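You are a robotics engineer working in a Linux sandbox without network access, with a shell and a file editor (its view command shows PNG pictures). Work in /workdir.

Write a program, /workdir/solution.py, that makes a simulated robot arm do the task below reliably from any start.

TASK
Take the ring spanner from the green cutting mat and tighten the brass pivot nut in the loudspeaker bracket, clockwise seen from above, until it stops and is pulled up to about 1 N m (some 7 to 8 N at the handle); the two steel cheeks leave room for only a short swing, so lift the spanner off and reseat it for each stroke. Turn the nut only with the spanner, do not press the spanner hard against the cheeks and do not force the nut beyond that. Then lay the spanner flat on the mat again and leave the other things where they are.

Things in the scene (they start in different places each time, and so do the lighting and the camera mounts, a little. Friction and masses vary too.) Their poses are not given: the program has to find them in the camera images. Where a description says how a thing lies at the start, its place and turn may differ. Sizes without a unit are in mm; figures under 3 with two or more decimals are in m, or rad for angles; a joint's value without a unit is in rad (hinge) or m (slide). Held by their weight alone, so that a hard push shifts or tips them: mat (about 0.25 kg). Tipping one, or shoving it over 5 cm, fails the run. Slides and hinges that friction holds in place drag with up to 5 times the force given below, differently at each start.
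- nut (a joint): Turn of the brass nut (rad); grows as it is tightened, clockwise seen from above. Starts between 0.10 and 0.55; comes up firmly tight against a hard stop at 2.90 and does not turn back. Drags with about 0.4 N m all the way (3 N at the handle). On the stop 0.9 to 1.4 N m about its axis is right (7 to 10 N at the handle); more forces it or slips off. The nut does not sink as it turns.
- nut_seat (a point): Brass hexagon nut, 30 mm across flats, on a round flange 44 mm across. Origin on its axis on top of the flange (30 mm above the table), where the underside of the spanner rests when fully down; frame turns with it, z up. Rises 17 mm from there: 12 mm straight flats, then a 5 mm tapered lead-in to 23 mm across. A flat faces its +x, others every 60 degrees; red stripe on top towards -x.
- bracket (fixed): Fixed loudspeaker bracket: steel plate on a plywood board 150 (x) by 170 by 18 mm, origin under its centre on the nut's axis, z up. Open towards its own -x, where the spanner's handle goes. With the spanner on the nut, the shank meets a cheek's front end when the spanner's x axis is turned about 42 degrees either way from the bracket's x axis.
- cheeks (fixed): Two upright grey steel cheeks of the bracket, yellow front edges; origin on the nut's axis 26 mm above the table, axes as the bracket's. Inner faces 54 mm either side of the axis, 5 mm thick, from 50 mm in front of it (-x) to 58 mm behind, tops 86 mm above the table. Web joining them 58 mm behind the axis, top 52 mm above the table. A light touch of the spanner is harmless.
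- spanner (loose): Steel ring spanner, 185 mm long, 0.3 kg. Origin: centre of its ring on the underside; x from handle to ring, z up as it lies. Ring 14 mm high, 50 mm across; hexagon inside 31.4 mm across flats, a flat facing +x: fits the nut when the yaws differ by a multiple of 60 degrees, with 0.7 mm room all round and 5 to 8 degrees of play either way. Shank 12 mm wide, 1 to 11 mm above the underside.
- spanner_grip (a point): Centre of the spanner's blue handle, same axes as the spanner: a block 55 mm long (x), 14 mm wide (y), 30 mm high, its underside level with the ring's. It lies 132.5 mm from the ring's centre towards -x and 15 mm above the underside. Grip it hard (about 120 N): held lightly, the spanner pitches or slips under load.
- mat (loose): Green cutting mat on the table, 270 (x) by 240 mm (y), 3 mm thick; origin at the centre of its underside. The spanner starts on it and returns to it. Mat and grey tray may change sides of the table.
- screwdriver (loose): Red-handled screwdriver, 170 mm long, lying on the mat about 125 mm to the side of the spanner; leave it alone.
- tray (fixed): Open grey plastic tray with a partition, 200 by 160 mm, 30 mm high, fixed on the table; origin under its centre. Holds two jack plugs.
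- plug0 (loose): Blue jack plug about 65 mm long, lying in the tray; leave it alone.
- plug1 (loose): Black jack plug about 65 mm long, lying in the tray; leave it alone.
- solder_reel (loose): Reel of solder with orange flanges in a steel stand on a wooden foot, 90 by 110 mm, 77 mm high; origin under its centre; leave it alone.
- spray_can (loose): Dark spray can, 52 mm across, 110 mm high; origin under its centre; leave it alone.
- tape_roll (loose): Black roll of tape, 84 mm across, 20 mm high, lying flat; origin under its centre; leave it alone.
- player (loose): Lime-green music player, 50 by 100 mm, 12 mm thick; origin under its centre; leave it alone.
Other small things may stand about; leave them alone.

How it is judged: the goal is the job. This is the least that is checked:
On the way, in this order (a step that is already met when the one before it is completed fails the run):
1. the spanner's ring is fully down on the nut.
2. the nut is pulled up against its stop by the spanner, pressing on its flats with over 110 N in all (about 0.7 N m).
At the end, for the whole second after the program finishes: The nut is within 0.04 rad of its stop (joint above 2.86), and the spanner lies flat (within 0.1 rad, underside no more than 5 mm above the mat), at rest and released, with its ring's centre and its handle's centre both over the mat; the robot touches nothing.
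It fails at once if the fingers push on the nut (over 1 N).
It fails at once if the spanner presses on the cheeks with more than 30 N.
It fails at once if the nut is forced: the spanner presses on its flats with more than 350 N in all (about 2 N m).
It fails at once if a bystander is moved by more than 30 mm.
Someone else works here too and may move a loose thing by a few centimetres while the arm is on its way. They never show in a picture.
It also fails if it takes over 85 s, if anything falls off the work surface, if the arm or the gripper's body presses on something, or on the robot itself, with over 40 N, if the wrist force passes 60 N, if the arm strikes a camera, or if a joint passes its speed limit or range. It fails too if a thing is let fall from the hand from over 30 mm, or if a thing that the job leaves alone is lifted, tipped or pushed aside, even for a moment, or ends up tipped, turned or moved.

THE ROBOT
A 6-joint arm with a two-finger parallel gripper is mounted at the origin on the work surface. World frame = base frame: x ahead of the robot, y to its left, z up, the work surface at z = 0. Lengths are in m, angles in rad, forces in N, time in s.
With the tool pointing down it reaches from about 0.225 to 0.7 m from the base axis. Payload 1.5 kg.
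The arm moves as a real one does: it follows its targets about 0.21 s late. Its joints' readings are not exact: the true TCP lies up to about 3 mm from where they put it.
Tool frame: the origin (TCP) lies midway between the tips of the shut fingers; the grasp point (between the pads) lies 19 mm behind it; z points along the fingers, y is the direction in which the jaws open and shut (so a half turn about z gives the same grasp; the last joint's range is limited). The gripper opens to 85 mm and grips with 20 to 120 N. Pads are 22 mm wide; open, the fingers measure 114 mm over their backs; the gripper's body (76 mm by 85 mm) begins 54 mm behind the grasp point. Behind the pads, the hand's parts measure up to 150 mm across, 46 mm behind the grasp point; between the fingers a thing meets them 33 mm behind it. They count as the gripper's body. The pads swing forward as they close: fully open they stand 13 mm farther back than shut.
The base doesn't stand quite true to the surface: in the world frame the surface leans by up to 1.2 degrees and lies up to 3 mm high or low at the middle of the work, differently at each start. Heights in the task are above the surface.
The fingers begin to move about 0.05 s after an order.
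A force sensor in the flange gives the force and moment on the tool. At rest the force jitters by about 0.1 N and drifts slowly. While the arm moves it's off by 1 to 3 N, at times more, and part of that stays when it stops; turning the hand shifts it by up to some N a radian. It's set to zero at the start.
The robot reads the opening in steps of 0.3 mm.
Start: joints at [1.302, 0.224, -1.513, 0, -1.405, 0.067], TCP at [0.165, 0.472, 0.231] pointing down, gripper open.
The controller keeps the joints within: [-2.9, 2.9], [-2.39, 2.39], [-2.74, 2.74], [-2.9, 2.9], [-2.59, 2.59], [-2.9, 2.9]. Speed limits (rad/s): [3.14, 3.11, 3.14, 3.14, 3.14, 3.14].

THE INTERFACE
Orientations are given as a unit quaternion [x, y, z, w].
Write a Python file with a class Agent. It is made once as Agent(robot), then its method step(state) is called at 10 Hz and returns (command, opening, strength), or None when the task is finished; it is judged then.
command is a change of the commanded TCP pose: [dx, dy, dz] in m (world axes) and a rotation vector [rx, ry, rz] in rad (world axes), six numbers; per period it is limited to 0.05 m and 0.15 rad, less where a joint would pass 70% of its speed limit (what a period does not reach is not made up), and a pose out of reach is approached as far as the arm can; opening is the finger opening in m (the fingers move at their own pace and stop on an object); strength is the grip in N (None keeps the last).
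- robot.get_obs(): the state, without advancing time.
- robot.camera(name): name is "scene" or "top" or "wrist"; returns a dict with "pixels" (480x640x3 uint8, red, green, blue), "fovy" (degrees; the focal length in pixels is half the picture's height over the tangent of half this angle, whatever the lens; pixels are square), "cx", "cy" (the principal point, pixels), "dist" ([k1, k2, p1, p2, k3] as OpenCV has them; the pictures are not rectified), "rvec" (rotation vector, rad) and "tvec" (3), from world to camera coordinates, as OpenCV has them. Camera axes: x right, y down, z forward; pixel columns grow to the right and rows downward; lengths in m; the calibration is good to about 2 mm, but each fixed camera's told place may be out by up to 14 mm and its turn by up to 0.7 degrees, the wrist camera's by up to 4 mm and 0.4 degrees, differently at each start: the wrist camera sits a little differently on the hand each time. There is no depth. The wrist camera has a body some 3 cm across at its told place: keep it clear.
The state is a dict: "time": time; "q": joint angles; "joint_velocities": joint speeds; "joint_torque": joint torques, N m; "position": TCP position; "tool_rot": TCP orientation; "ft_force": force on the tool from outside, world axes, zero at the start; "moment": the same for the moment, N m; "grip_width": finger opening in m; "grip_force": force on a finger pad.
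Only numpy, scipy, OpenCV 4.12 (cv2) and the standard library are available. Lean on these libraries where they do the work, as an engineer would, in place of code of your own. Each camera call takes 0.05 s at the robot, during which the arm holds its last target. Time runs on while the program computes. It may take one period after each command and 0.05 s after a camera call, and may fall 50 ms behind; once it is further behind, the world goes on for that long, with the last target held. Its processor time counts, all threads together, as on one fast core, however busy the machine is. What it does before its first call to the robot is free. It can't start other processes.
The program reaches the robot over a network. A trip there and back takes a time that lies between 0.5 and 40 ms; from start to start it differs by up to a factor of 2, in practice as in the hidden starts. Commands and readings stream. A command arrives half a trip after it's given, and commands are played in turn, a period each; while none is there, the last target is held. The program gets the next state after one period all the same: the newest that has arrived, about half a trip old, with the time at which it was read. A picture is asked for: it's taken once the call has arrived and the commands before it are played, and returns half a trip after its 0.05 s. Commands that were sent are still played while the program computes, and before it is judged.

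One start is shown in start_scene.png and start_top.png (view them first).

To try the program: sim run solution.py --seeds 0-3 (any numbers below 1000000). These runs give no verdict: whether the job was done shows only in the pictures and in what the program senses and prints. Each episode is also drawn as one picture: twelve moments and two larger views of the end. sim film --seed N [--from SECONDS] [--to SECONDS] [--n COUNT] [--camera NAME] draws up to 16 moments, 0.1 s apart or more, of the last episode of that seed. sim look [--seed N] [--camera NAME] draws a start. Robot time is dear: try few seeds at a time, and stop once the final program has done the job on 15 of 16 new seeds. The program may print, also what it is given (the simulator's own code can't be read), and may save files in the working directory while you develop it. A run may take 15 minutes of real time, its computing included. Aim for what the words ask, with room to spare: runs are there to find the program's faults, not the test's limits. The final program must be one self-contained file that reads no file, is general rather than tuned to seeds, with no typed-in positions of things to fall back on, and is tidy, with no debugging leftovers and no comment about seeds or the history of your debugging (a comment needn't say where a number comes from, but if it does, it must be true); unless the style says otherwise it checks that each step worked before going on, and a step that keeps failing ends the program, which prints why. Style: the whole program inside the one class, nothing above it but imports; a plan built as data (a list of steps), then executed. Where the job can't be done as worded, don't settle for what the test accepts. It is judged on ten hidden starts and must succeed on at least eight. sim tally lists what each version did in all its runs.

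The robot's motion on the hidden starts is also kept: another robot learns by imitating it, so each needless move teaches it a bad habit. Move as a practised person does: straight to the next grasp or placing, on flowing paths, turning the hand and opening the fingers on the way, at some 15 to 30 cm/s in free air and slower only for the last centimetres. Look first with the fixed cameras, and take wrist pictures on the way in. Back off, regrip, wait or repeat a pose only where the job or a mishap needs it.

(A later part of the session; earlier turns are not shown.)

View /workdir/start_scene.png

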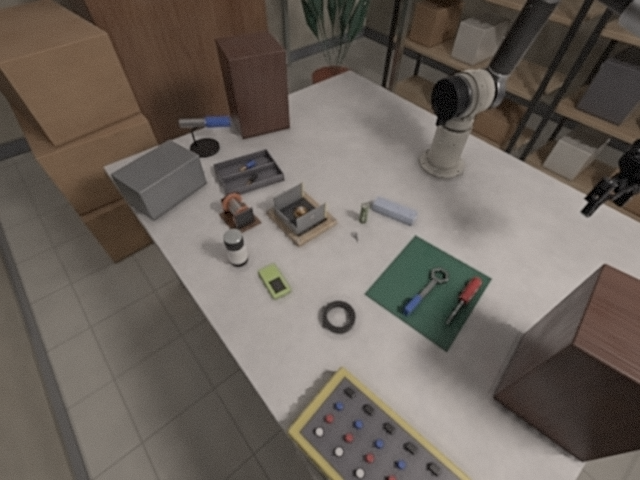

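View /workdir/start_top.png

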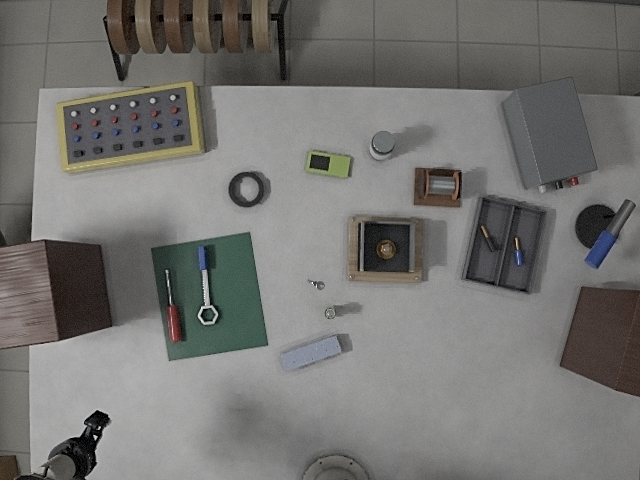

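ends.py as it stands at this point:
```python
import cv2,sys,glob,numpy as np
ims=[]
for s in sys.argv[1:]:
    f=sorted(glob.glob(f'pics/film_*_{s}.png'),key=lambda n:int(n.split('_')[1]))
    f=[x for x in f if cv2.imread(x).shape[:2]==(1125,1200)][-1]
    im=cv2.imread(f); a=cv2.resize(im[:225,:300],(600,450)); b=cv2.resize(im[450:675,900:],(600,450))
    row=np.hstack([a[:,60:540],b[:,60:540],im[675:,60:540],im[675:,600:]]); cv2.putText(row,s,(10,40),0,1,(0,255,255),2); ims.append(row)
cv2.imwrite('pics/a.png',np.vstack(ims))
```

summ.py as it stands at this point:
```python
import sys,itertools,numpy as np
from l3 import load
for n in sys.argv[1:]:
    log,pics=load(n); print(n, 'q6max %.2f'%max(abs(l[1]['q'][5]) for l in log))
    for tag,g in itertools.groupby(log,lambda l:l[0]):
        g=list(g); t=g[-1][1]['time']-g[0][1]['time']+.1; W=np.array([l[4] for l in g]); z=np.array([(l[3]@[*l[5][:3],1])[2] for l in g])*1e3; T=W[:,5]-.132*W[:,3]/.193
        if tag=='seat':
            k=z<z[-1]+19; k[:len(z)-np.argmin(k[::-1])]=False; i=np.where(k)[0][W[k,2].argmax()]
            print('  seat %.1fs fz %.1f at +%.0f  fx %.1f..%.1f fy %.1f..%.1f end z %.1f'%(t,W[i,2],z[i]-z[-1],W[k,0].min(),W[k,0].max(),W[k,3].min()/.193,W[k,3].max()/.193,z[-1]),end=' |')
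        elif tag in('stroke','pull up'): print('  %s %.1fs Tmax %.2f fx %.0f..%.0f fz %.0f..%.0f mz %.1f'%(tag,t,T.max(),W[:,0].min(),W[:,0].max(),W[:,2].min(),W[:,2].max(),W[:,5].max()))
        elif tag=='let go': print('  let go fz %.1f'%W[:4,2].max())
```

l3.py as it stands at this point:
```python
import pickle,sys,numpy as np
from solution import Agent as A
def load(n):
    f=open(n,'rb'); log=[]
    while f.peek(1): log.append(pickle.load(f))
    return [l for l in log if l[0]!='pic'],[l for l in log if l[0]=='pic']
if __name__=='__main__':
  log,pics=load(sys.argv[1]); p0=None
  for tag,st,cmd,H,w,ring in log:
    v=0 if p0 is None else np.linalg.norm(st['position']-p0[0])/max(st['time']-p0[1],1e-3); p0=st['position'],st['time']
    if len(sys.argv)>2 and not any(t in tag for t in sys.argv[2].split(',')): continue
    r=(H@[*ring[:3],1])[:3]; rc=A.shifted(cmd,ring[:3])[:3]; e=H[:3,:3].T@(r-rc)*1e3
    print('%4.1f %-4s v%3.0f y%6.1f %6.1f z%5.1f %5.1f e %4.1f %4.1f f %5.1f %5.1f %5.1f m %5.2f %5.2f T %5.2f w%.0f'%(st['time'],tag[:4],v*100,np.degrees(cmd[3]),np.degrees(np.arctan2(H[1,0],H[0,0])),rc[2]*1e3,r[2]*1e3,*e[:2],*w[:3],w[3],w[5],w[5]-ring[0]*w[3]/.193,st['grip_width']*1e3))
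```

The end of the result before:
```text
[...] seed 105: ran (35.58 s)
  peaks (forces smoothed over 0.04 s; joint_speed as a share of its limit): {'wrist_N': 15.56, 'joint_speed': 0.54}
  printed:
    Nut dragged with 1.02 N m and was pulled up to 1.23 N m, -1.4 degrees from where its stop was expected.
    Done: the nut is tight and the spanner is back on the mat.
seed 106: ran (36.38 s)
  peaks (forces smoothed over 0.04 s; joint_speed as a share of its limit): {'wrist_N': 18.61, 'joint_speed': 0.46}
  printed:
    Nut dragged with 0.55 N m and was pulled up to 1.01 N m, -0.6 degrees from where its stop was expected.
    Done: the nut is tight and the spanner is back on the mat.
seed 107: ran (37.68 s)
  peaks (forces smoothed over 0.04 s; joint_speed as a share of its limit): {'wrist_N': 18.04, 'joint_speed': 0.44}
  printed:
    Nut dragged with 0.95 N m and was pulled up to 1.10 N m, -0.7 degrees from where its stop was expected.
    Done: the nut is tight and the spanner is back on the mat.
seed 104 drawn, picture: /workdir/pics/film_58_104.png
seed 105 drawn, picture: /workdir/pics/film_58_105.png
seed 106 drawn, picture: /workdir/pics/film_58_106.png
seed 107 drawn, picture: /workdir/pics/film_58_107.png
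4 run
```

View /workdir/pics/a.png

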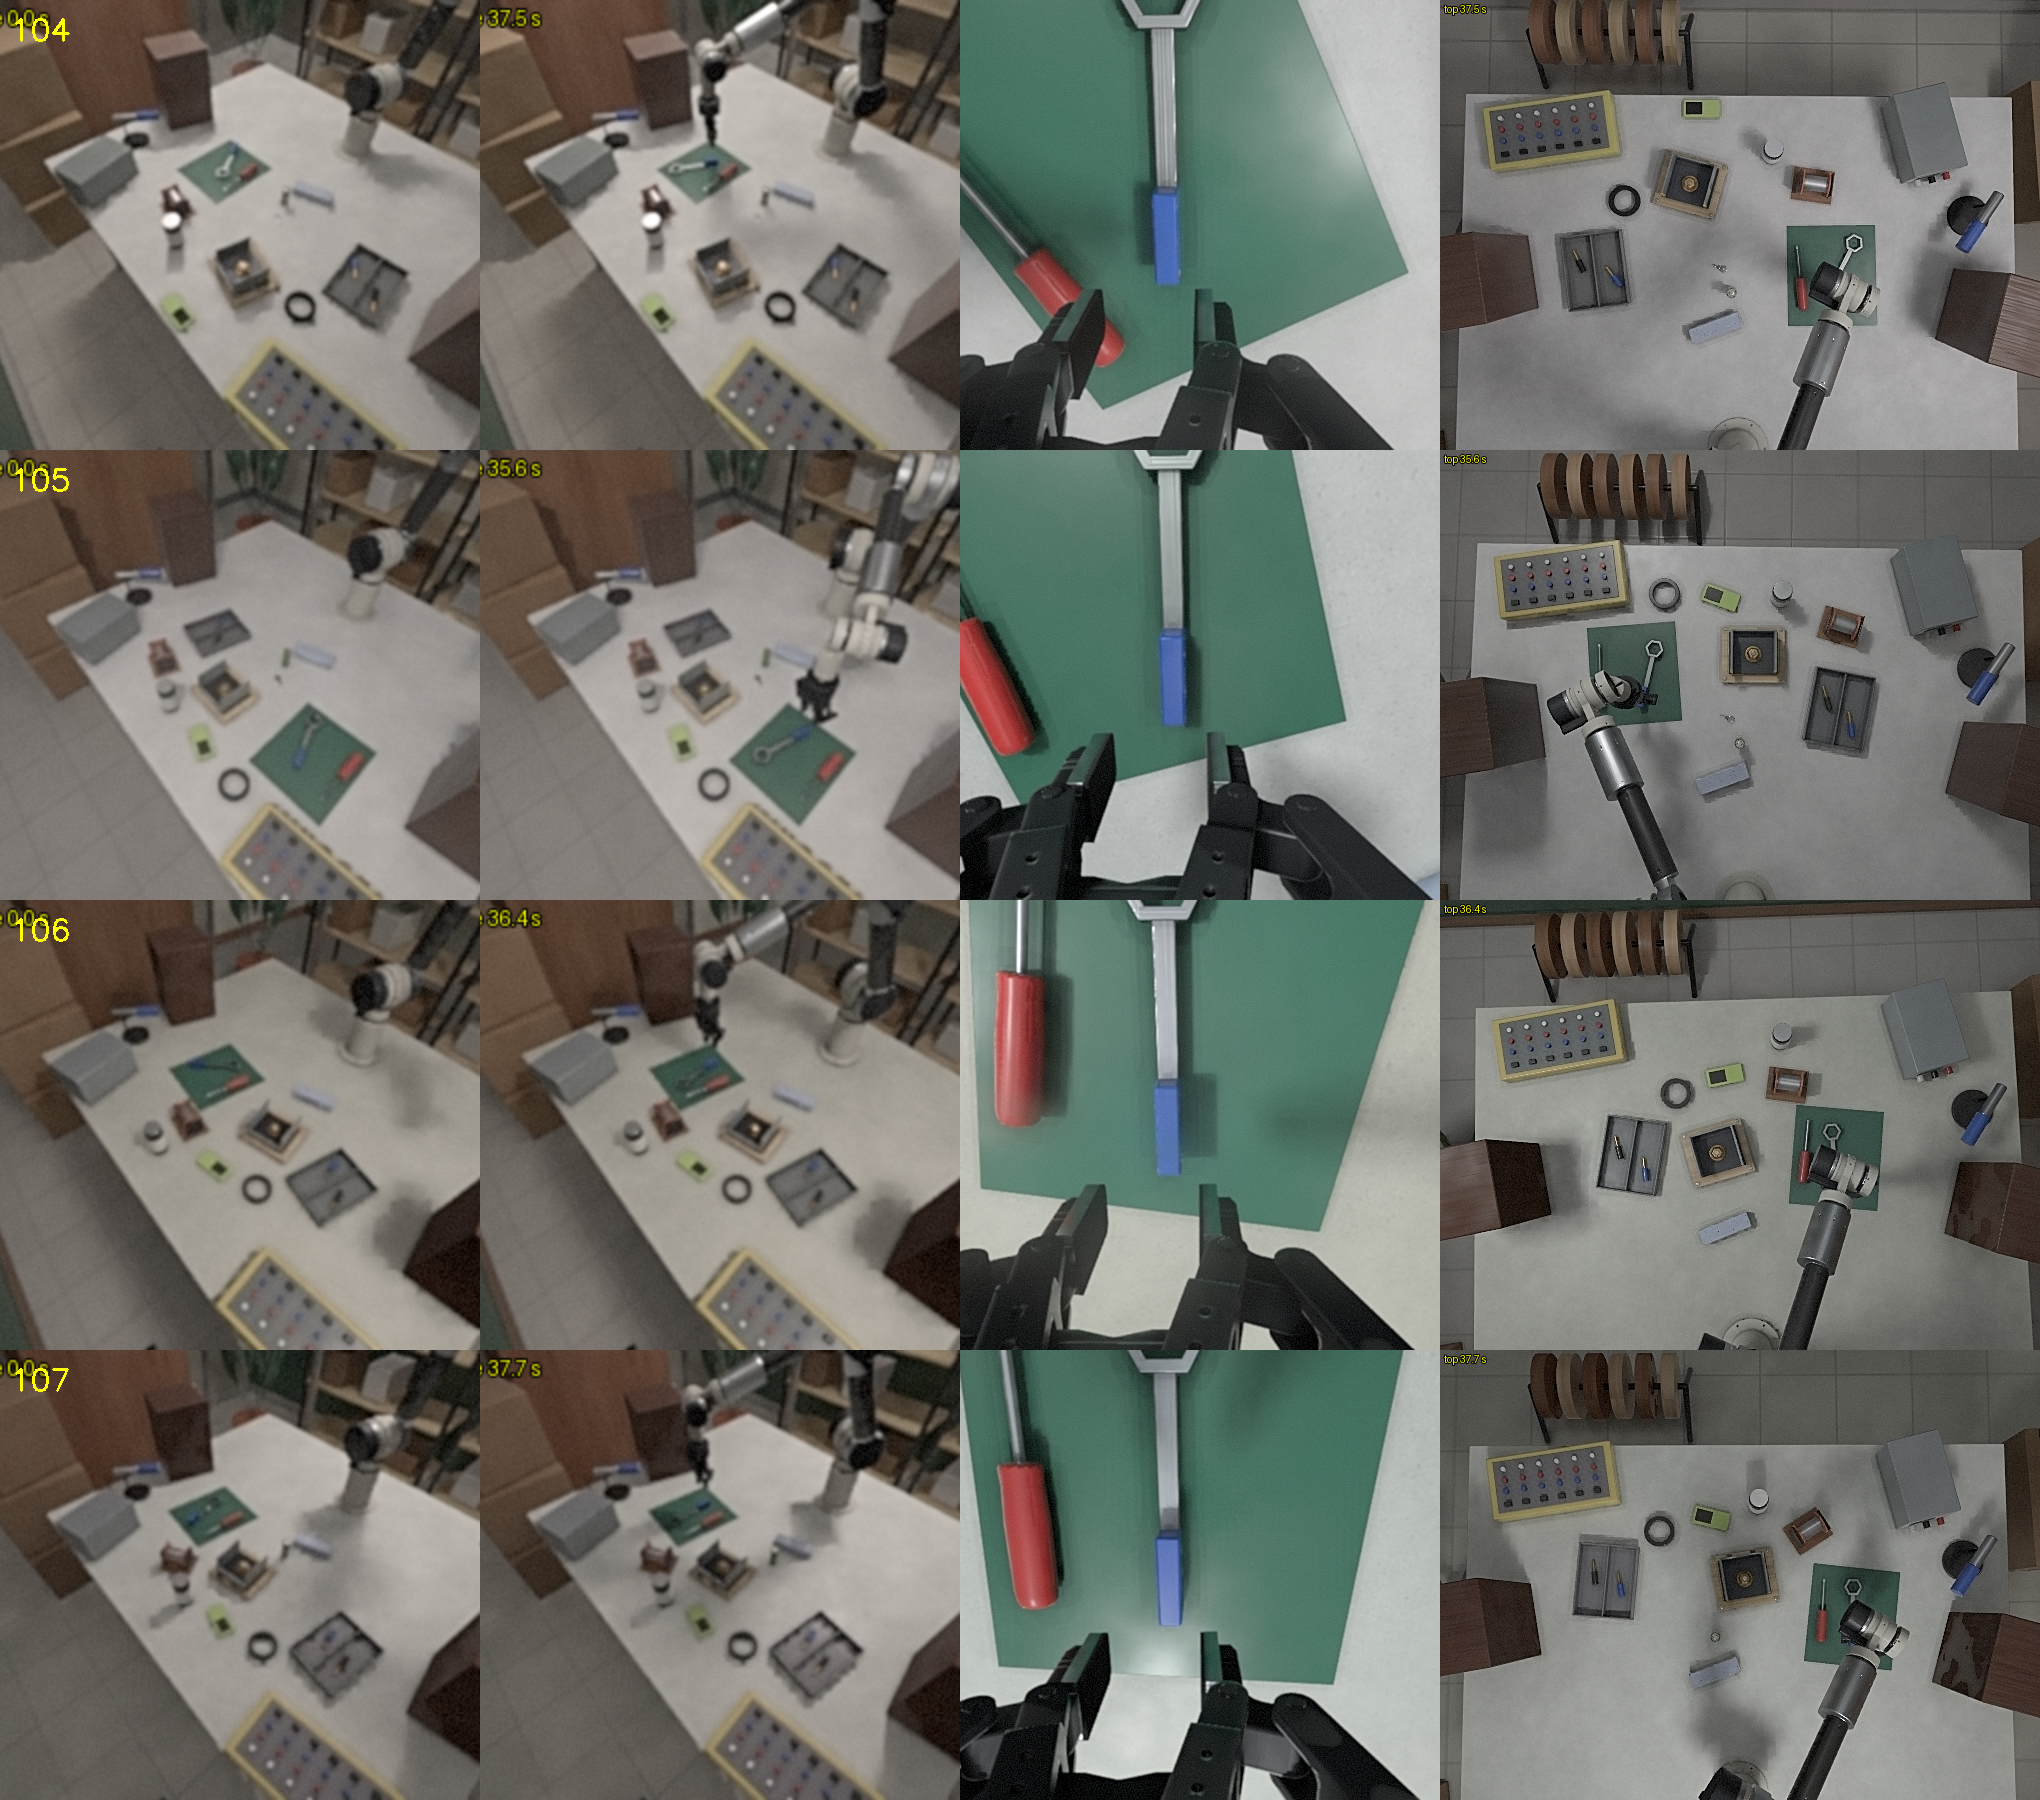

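```bash
cd /workdir && sim run solution.py --seeds 108-111 && python3 ends.py 108 109 110 111
```

View /workdir/pics/a.png

```text
seed 108: ran (33.86 s)
  peaks (forces smoothed over 0.04 s; joint_speed as a share of its limit): {'wrist_N': 16.29, 'joint_speed': 0.46}
  printed:
    Nut dragged with 0.92 N m and was pulled up to 1.07 N m, -1.2 degrees from where its stop was expected.
    Done: the nut is tight and the spanner is back on the mat.
seed 109: ran (38.48 s)
  peaks (forces smoothed over 0.04 s; joint_speed as a share of its limit): {'wrist_N': 20.35, 'joint_speed': 0.47}
  printed:
    Nut dragged with 0.57 N m and was pulled up to 1.04 N m, -0.5 degrees from where its stop was expected.
    Done: the nut is tight and the spanner is back on the mat.
seed 110: ran (35.97 s)
  peaks (forces smoothed over 0.04 s; joint_speed as a share of its limit): {'wrist_N': 16.69, 'joint_speed': 0.43}
  printed:
    Nut dragged with 0.76 N m and was pulled up to 1.01 N m, -0.6 degrees from where its stop was expected.
    Done: the nut is tight and the spanner is back on the mat.
seed 111: ran (38.09 s)
  peaks (forces smoothed over 0.04 s; joint_speed as a share of its limit): {'wrist_N': 17.34, 'joint_speed': 0.44}
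  printed:
    Nut dragged with 0.58 N m and was pulled up to 1.22 N m, -0.8 degrees from where its stop was expected.
    Done: the nut is tight and the spanner is back on the mat.
seed 108 drawn, picture: /workdir/pics/film_62_108.png
seed 109 drawn, picture: /workdir/pics/film_62_109.png
seed 110 drawn, picture: /workdir/pics/film_62_110.png
seed 111 drawn, picture: /workdir/pics/film_62_111.png
4 run
```

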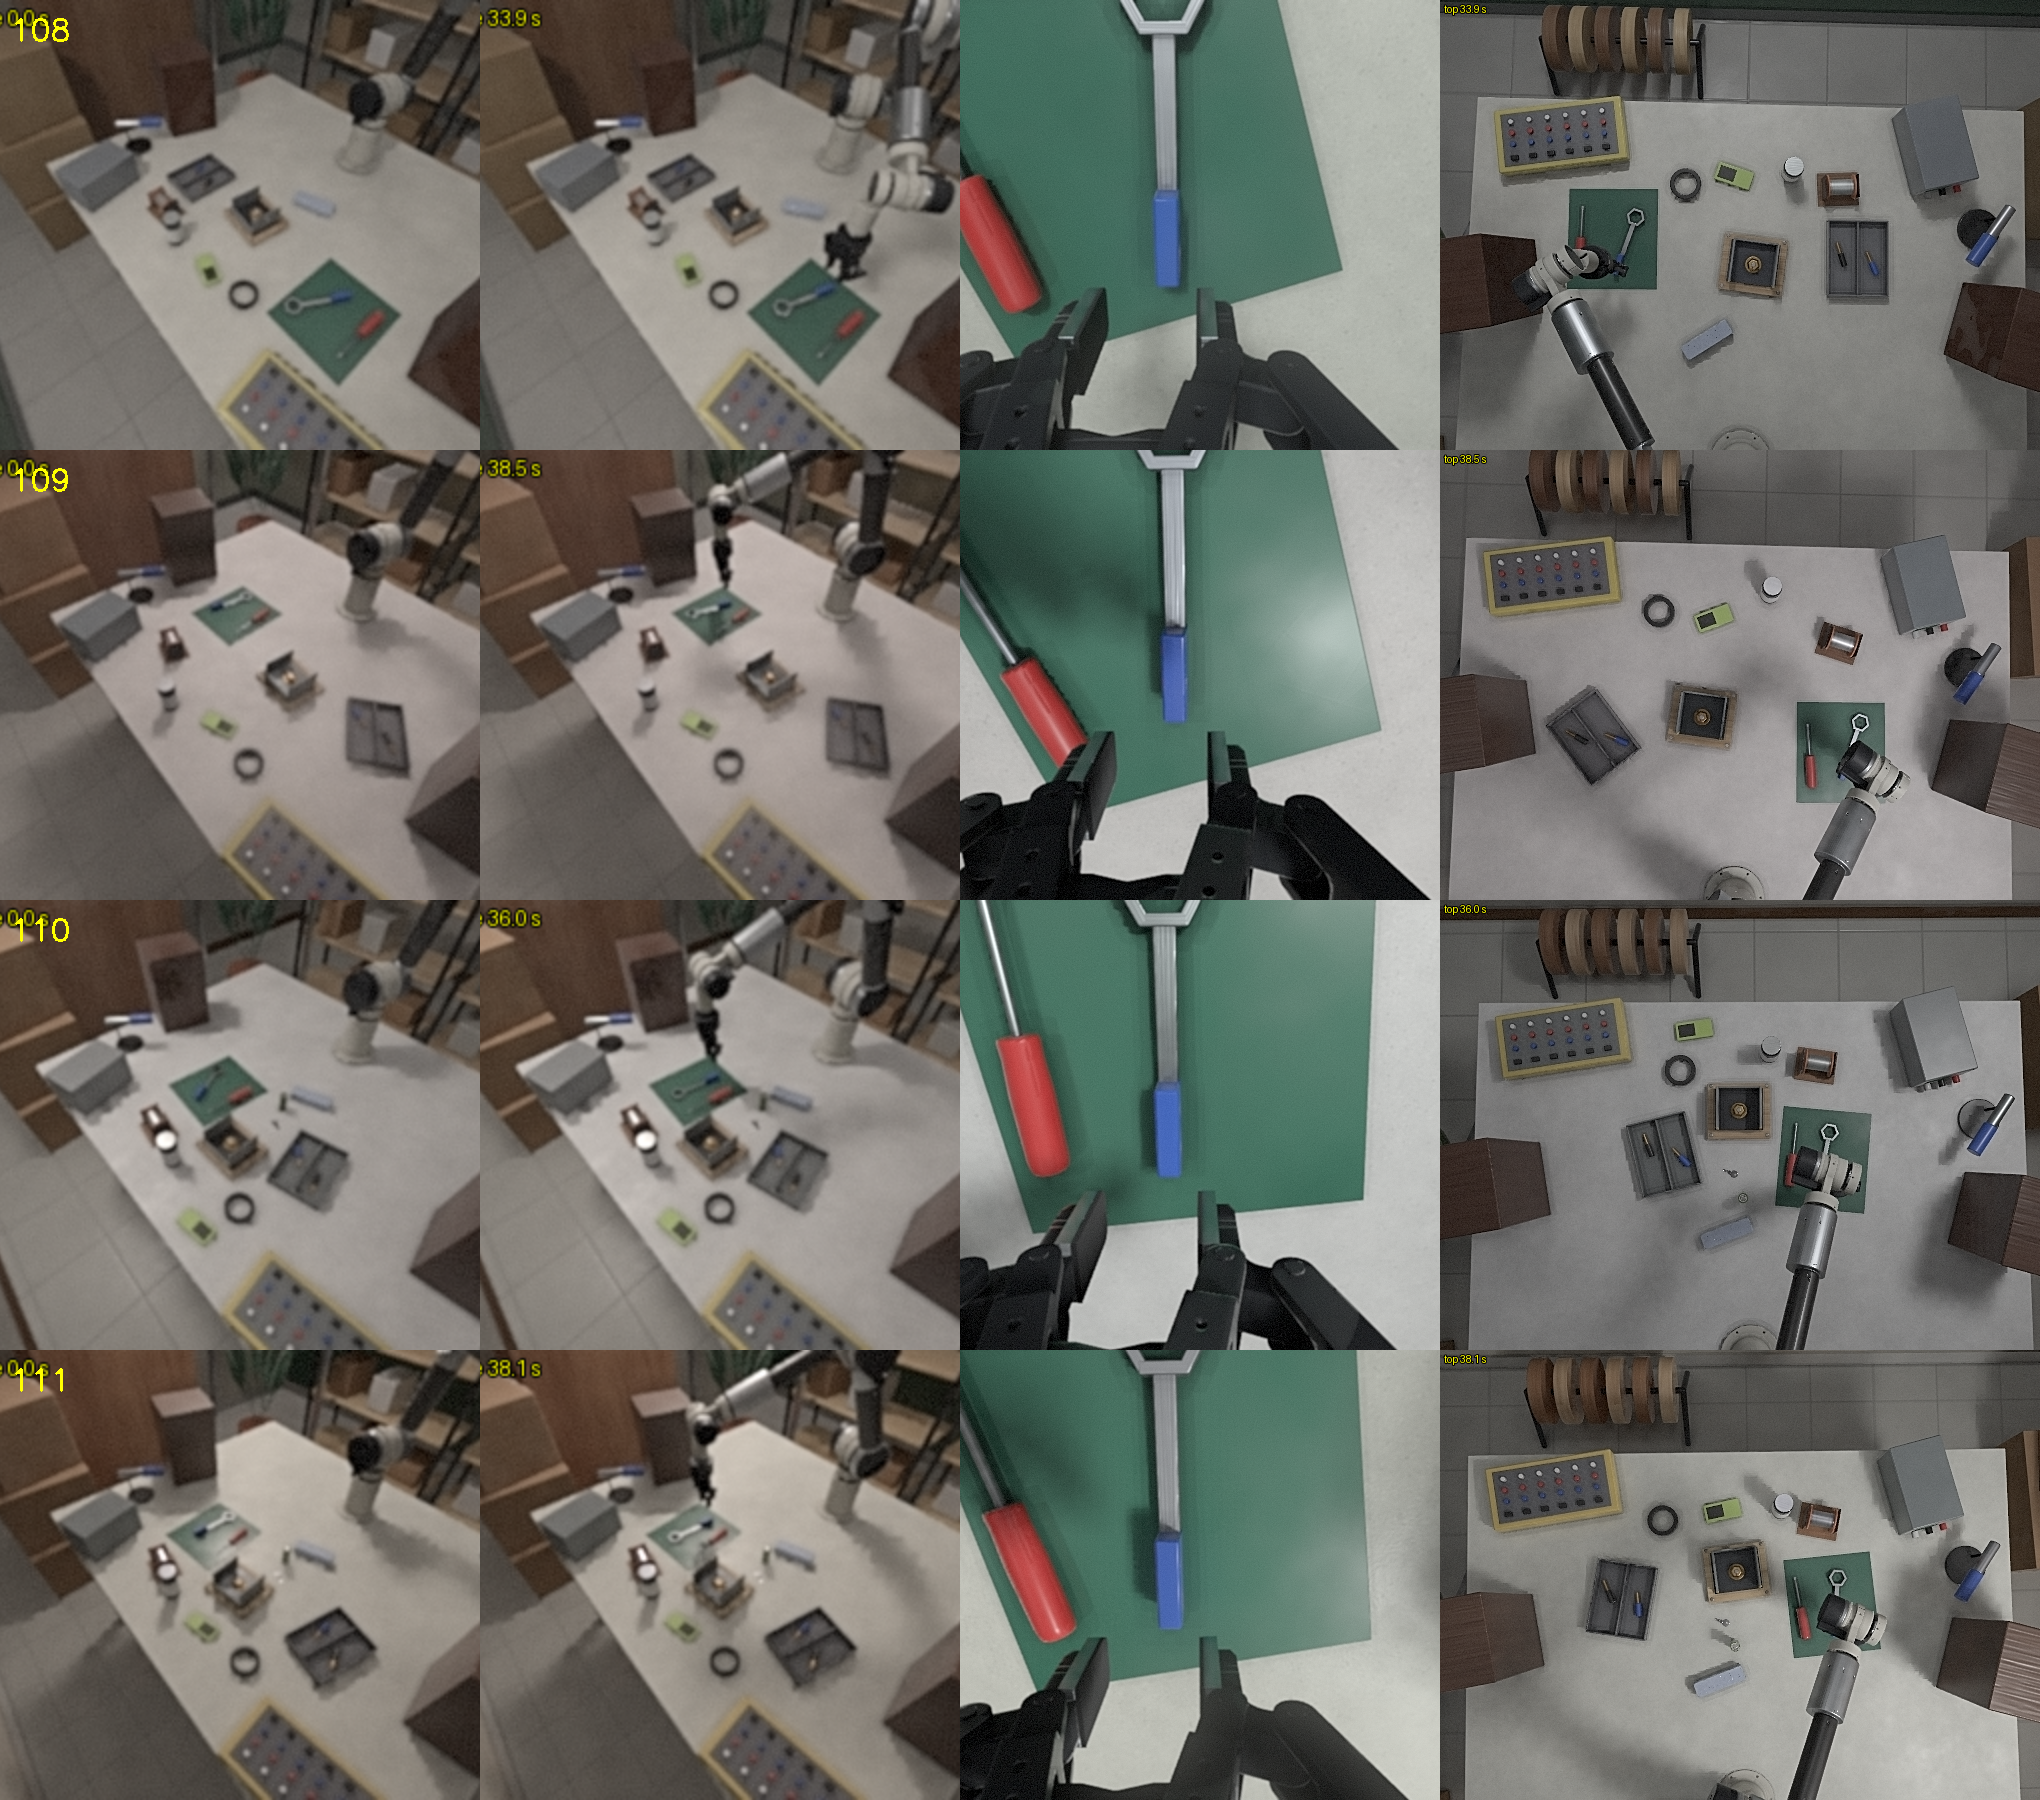

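```bash
cd /workdir && sim run solution.py --seeds 112-115 && python3 ends.py 112 113 114 115
```

View /workdir/pics/a.png

```text
seed 112: ran (34.22 s)
  peaks (forces smoothed over 0.04 s; joint_speed as a share of its limit): {'wrist_N': 21.26, 'joint_speed': 0.43}
  printed:
    Nut dragged with 0.63 N m and was pulled up to 1.04 N m, -1.1 degrees from where its stop was expected.
    Done: the nut is tight and the spanner is back on the mat.
seed 113: ran (36.7 s)
  peaks (forces smoothed over 0.04 s; joint_speed as a share of its limit): {'wrist_N': 13.82, 'joint_speed': 0.54}
  printed:
    Nut dragged with 0.97 N m and was pulled up to 1.18 N m, -1.1 degrees from where its stop was expected.
    Done: the nut is tight and the spanner is back on the mat.
seed 114: ran (34.89 s)
  peaks (forces smoothed over 0.04 s; joint_speed as a share of its limit): {'wrist_N': 32.57, 'joint_speed': 0.42}
  printed:
    Nut dragged with 0.99 N m and was pulled up to 1.20 N m, -0.9 degrees from where its stop was expected.
    Done: the nut is tight and the spanner is back on the mat.
seed 115: ran (38.6 s)
  peaks (forces smoothed over 0.04 s; joint_speed as a share of its limit): {'wrist_N': 16.98, 'joint_speed': 0.44}
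  printed:
    Nut dragged with 1.03 N m and was pulled up to 1.18 N m, -1.0 degrees from where its stop was expected.
    Done: the nut is tight and the spanner is back on the mat.
seed 112 drawn, picture: /workdir/pics/film_66_112.png
seed 113 drawn, picture: /workdir/pics/film_66_113.png
seed 114 drawn, picture: /workdir/pics/film_66_114.png
seed 115 drawn, picture: /workdir/pics/film_66_115.png
4 run
```

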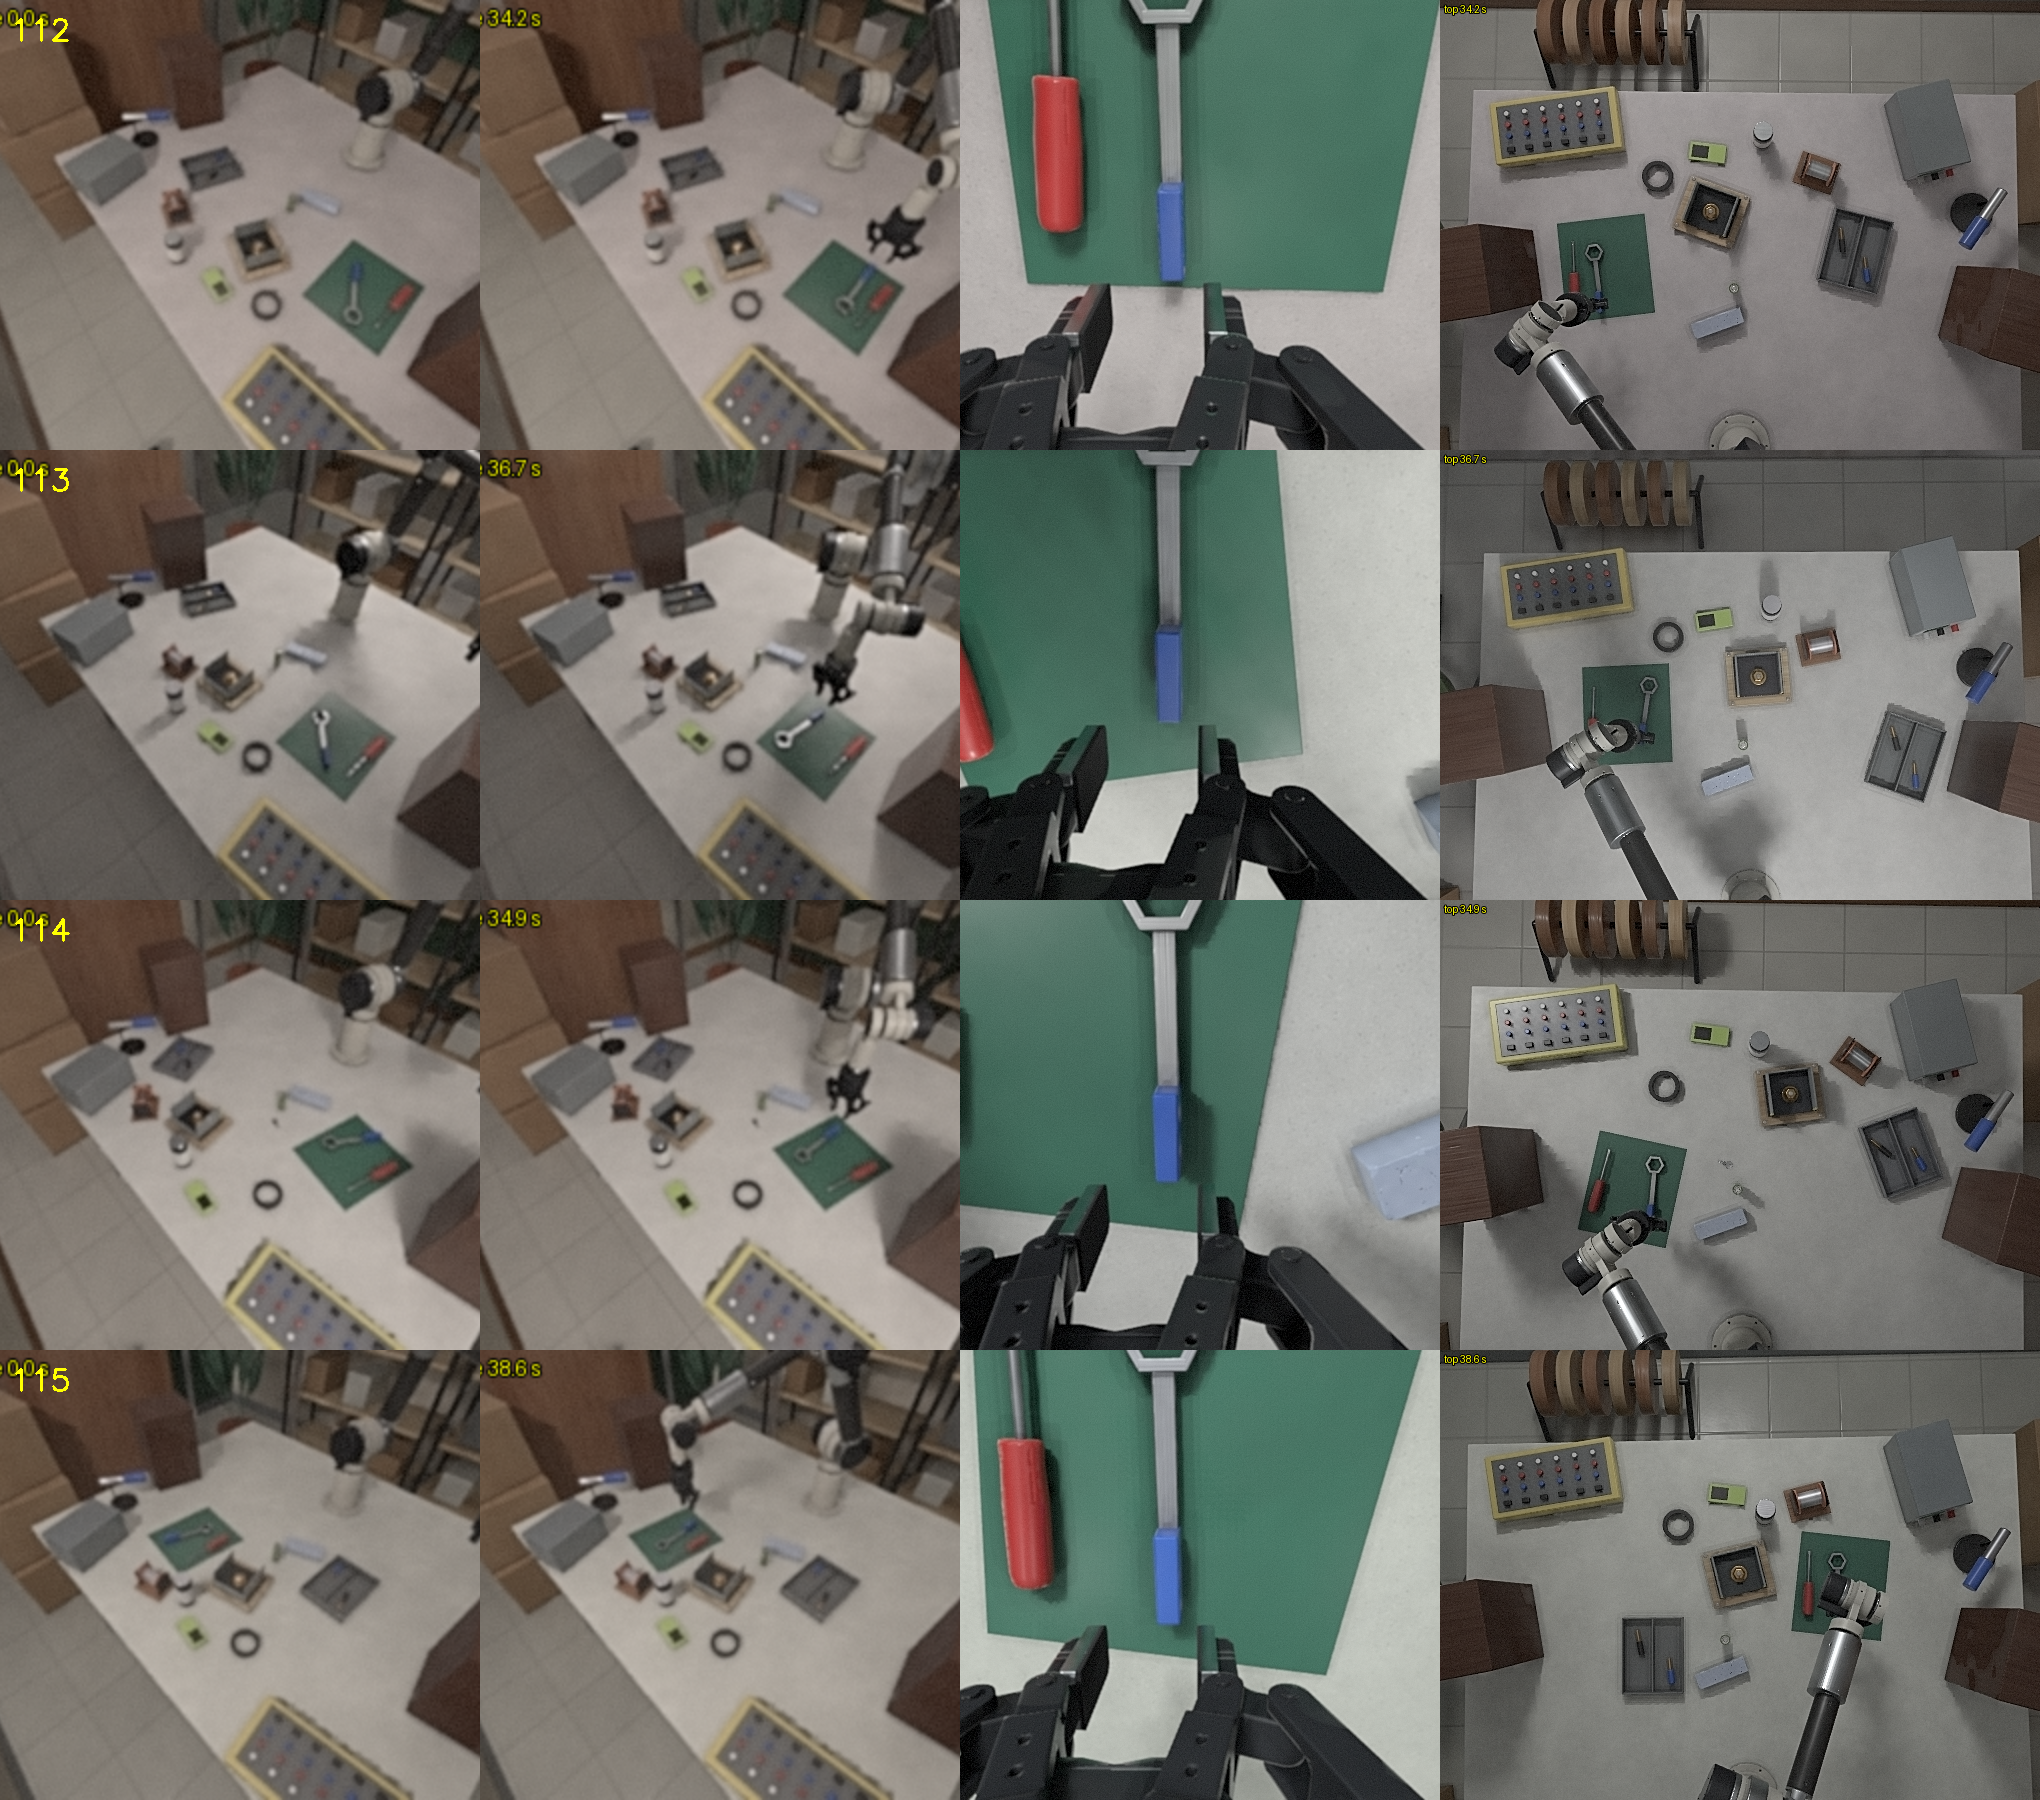

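```bash
cd /workdir && sim run solution.py --seeds 116-119 && python3 ends.py 116 117 118 119; rm ex/g_*; cat solution.py dev_tail.py > dev.py; sim run dev.py --seeds 114; python3 summ.py ex/g_*; python3 l3.py ex/g_* grip | head -12
```

View /workdir/pics/a.png

```text
seed 116: ran (44.35 s)
  peaks (forces smoothed over 0.04 s; joint_speed as a share of its limit): {'wrist_N': 29.0, 'joint_speed': 0.43}
  printed:
    13.3 s: step 'seat' failed: the ring did not settle on the flange (+17 mm, 13 N)
    Nut dragged with 0.43 N m and was pulled up to 1.07 N m, -1.0 degrees from where its stop was expected.
    Done: the nut is tight and the spanner is back on the mat.
seed 117: ran (36.38 s)
  peaks (forces smoothed over 0.04 s; joint_speed as a share of its limit): {'wrist_N': 18.96, 'joint_speed': 0.43}
  printed:
    Nut dragged with 0.92 N m and was pulled up to 1.06 N m, -0.5 degrees from where its stop was expected.
    Done: the nut is tight and the spanner is back on the mat.
seed 118: ran (34.17 s)
  peaks (forces smoothed over 0.04 s; joint_speed as a share of its limit): {'wrist_N': 18.58, 'joint_speed': 0.52}
  printed:
    Nut dragged with 0.95 N m and was pulled up to 1.10 N m, -0.8 degrees from where its stop was expected.
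    Done: the nut is tight and the spanner is back on the mat.
seed 119: ran (41.22 s)
  peaks (forces smoothed over 0.04 s; joint_speed as a share of its limit): {'wrist_N': 19.79, 'joint_speed': 0.45}
  printed:
    Nut dragged with 0.99 N m and was pulled up to 1.14 N m, +0.7 degrees from where its stop was expected.
    Done: the nut is tight and the spanner is back on the mat.
seed 116 drawn, picture: /workdir/pics/film_70_116.png
seed 117 drawn, picture: /workdir/pics/film_70_117.png
seed 118 drawn, picture: /workdir/pics/film_70_118.png
seed 119 drawn, picture: /workdir/pics/film_70_119.png
4 run
seed 114: ran (34.89 s)
  peaks (forces smoothed over 0.04 s; joint_speed as a share of its limit): {'wrist_N': 32.57, 'joint_speed': 0.42}
  printed:
    ex/g_651_-132.pkl
    2.0 spanner [407.2 206.4   3.  -35.    0. ] -> [420.3 222.4  -4.8 -35.2   0. ] False z 0.183
    2.5 spanner [420.3 222.4  -4.8 -35.2   0. ] -> [419.9 222.6  -3.8 -34.9   0. ] True z 0.141
    3.0 spanner [419.9 222.6  -3.8 -34.9   0. ] -> [419.7 223.   -3.8 -34.9   0. ] True z 0.083
    6.8 strokes [ 19.4 -36.5  33.  -36.5  33.  -20. ] bracket yaw 8.4 top 8.2 seat [ 662.5 -117.7   32.9] ring [132.1  -0.4  -9.2  -0.2   0. ]
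    Nut dragged with 0.99 N m and was pulled up to 1.20 N m, -0.9 degrees from where its stop was expected.
    33.5 spanner [472.3 237.5  -3.8  -3.4   0. ] -> [473.3 237.7  -3.8  -3.6   0. ] False z 0.090
    Done: the nut is tight and the spanner is back on the mat.
seed 114 drawn, picture: /workdir/pics/film_71_114.png
1 run
ex/g_651_-132.pkl q6max 1.45
  seat 4.3s fz 2.9 at +0  fx -1.7..1.0 fy -0.5..-0.0 end z 29.0 |  stroke 2.9s Tmax 1.10 fx -5..11 fz -5..8 mz 0.7
  seat 3.1s fz 0.5 at +18  fx -0.4..0.5 fy -0.1..0.2 end z 33.6 |  stroke 3.1s Tmax 1.11 fx -0..8 fz -5..4 mz 1.0
  seat 3.1s fz 1.0 at +8  fx -0.3..0.7 fy -0.1..0.1 end z 33.6 |  pull up 4.5s Tmax 1.20 fx -1..5 fz -2..4 mz 0.8
  let go fz 4.2
 4.0 grip v  2 y -34.9  -34.9 z  4.2   6.0 e  0.0  0.2 f   1.0  -0.1   0.7 m  0.02 -0.00 T -0.02 w36
 4.1 grip v  1 y -34.9  -34.9 z  4.2   5.5 e  0.0  0.4 f   0.4   0.0   0.6 m  0.01 -0.01 T -0.01 w33
 4.2 grip v  0 y -34.9  -34.9 z  4.2   5.3 e  0.0  0.5 f   0.4   0.2   0.8 m  0.01 -0.01 T -0.02 w18
 4.3 grip v  0 y -34.9  -34.9 z  6.5   5.5 e  0.0  0.7 f  -2.7  -5.7  32.4 m -1.14 -0.05 T  0.74 w11
 4.4 grip v  0 y -34.9  -34.9 z 17.9   5.5 e  0.0  0.7 f  -2.6  -5.6  32.3 m -1.14 -0.04 T  0.74 w11
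 4.5 grip v  0 y -34.9  -34.9 z 38.7   5.5 e -0.0  0.7 f  -2.5  -5.7  32.2 m -1.13 -0.04 T  0.74 w11
 4.6 grip v  1 y -34.9  -34.9 z 65.4   6.4 e -0.1  0.1 f   1.1   0.8  -2.9 m  0.17  0.03 T -0.09 w11
```

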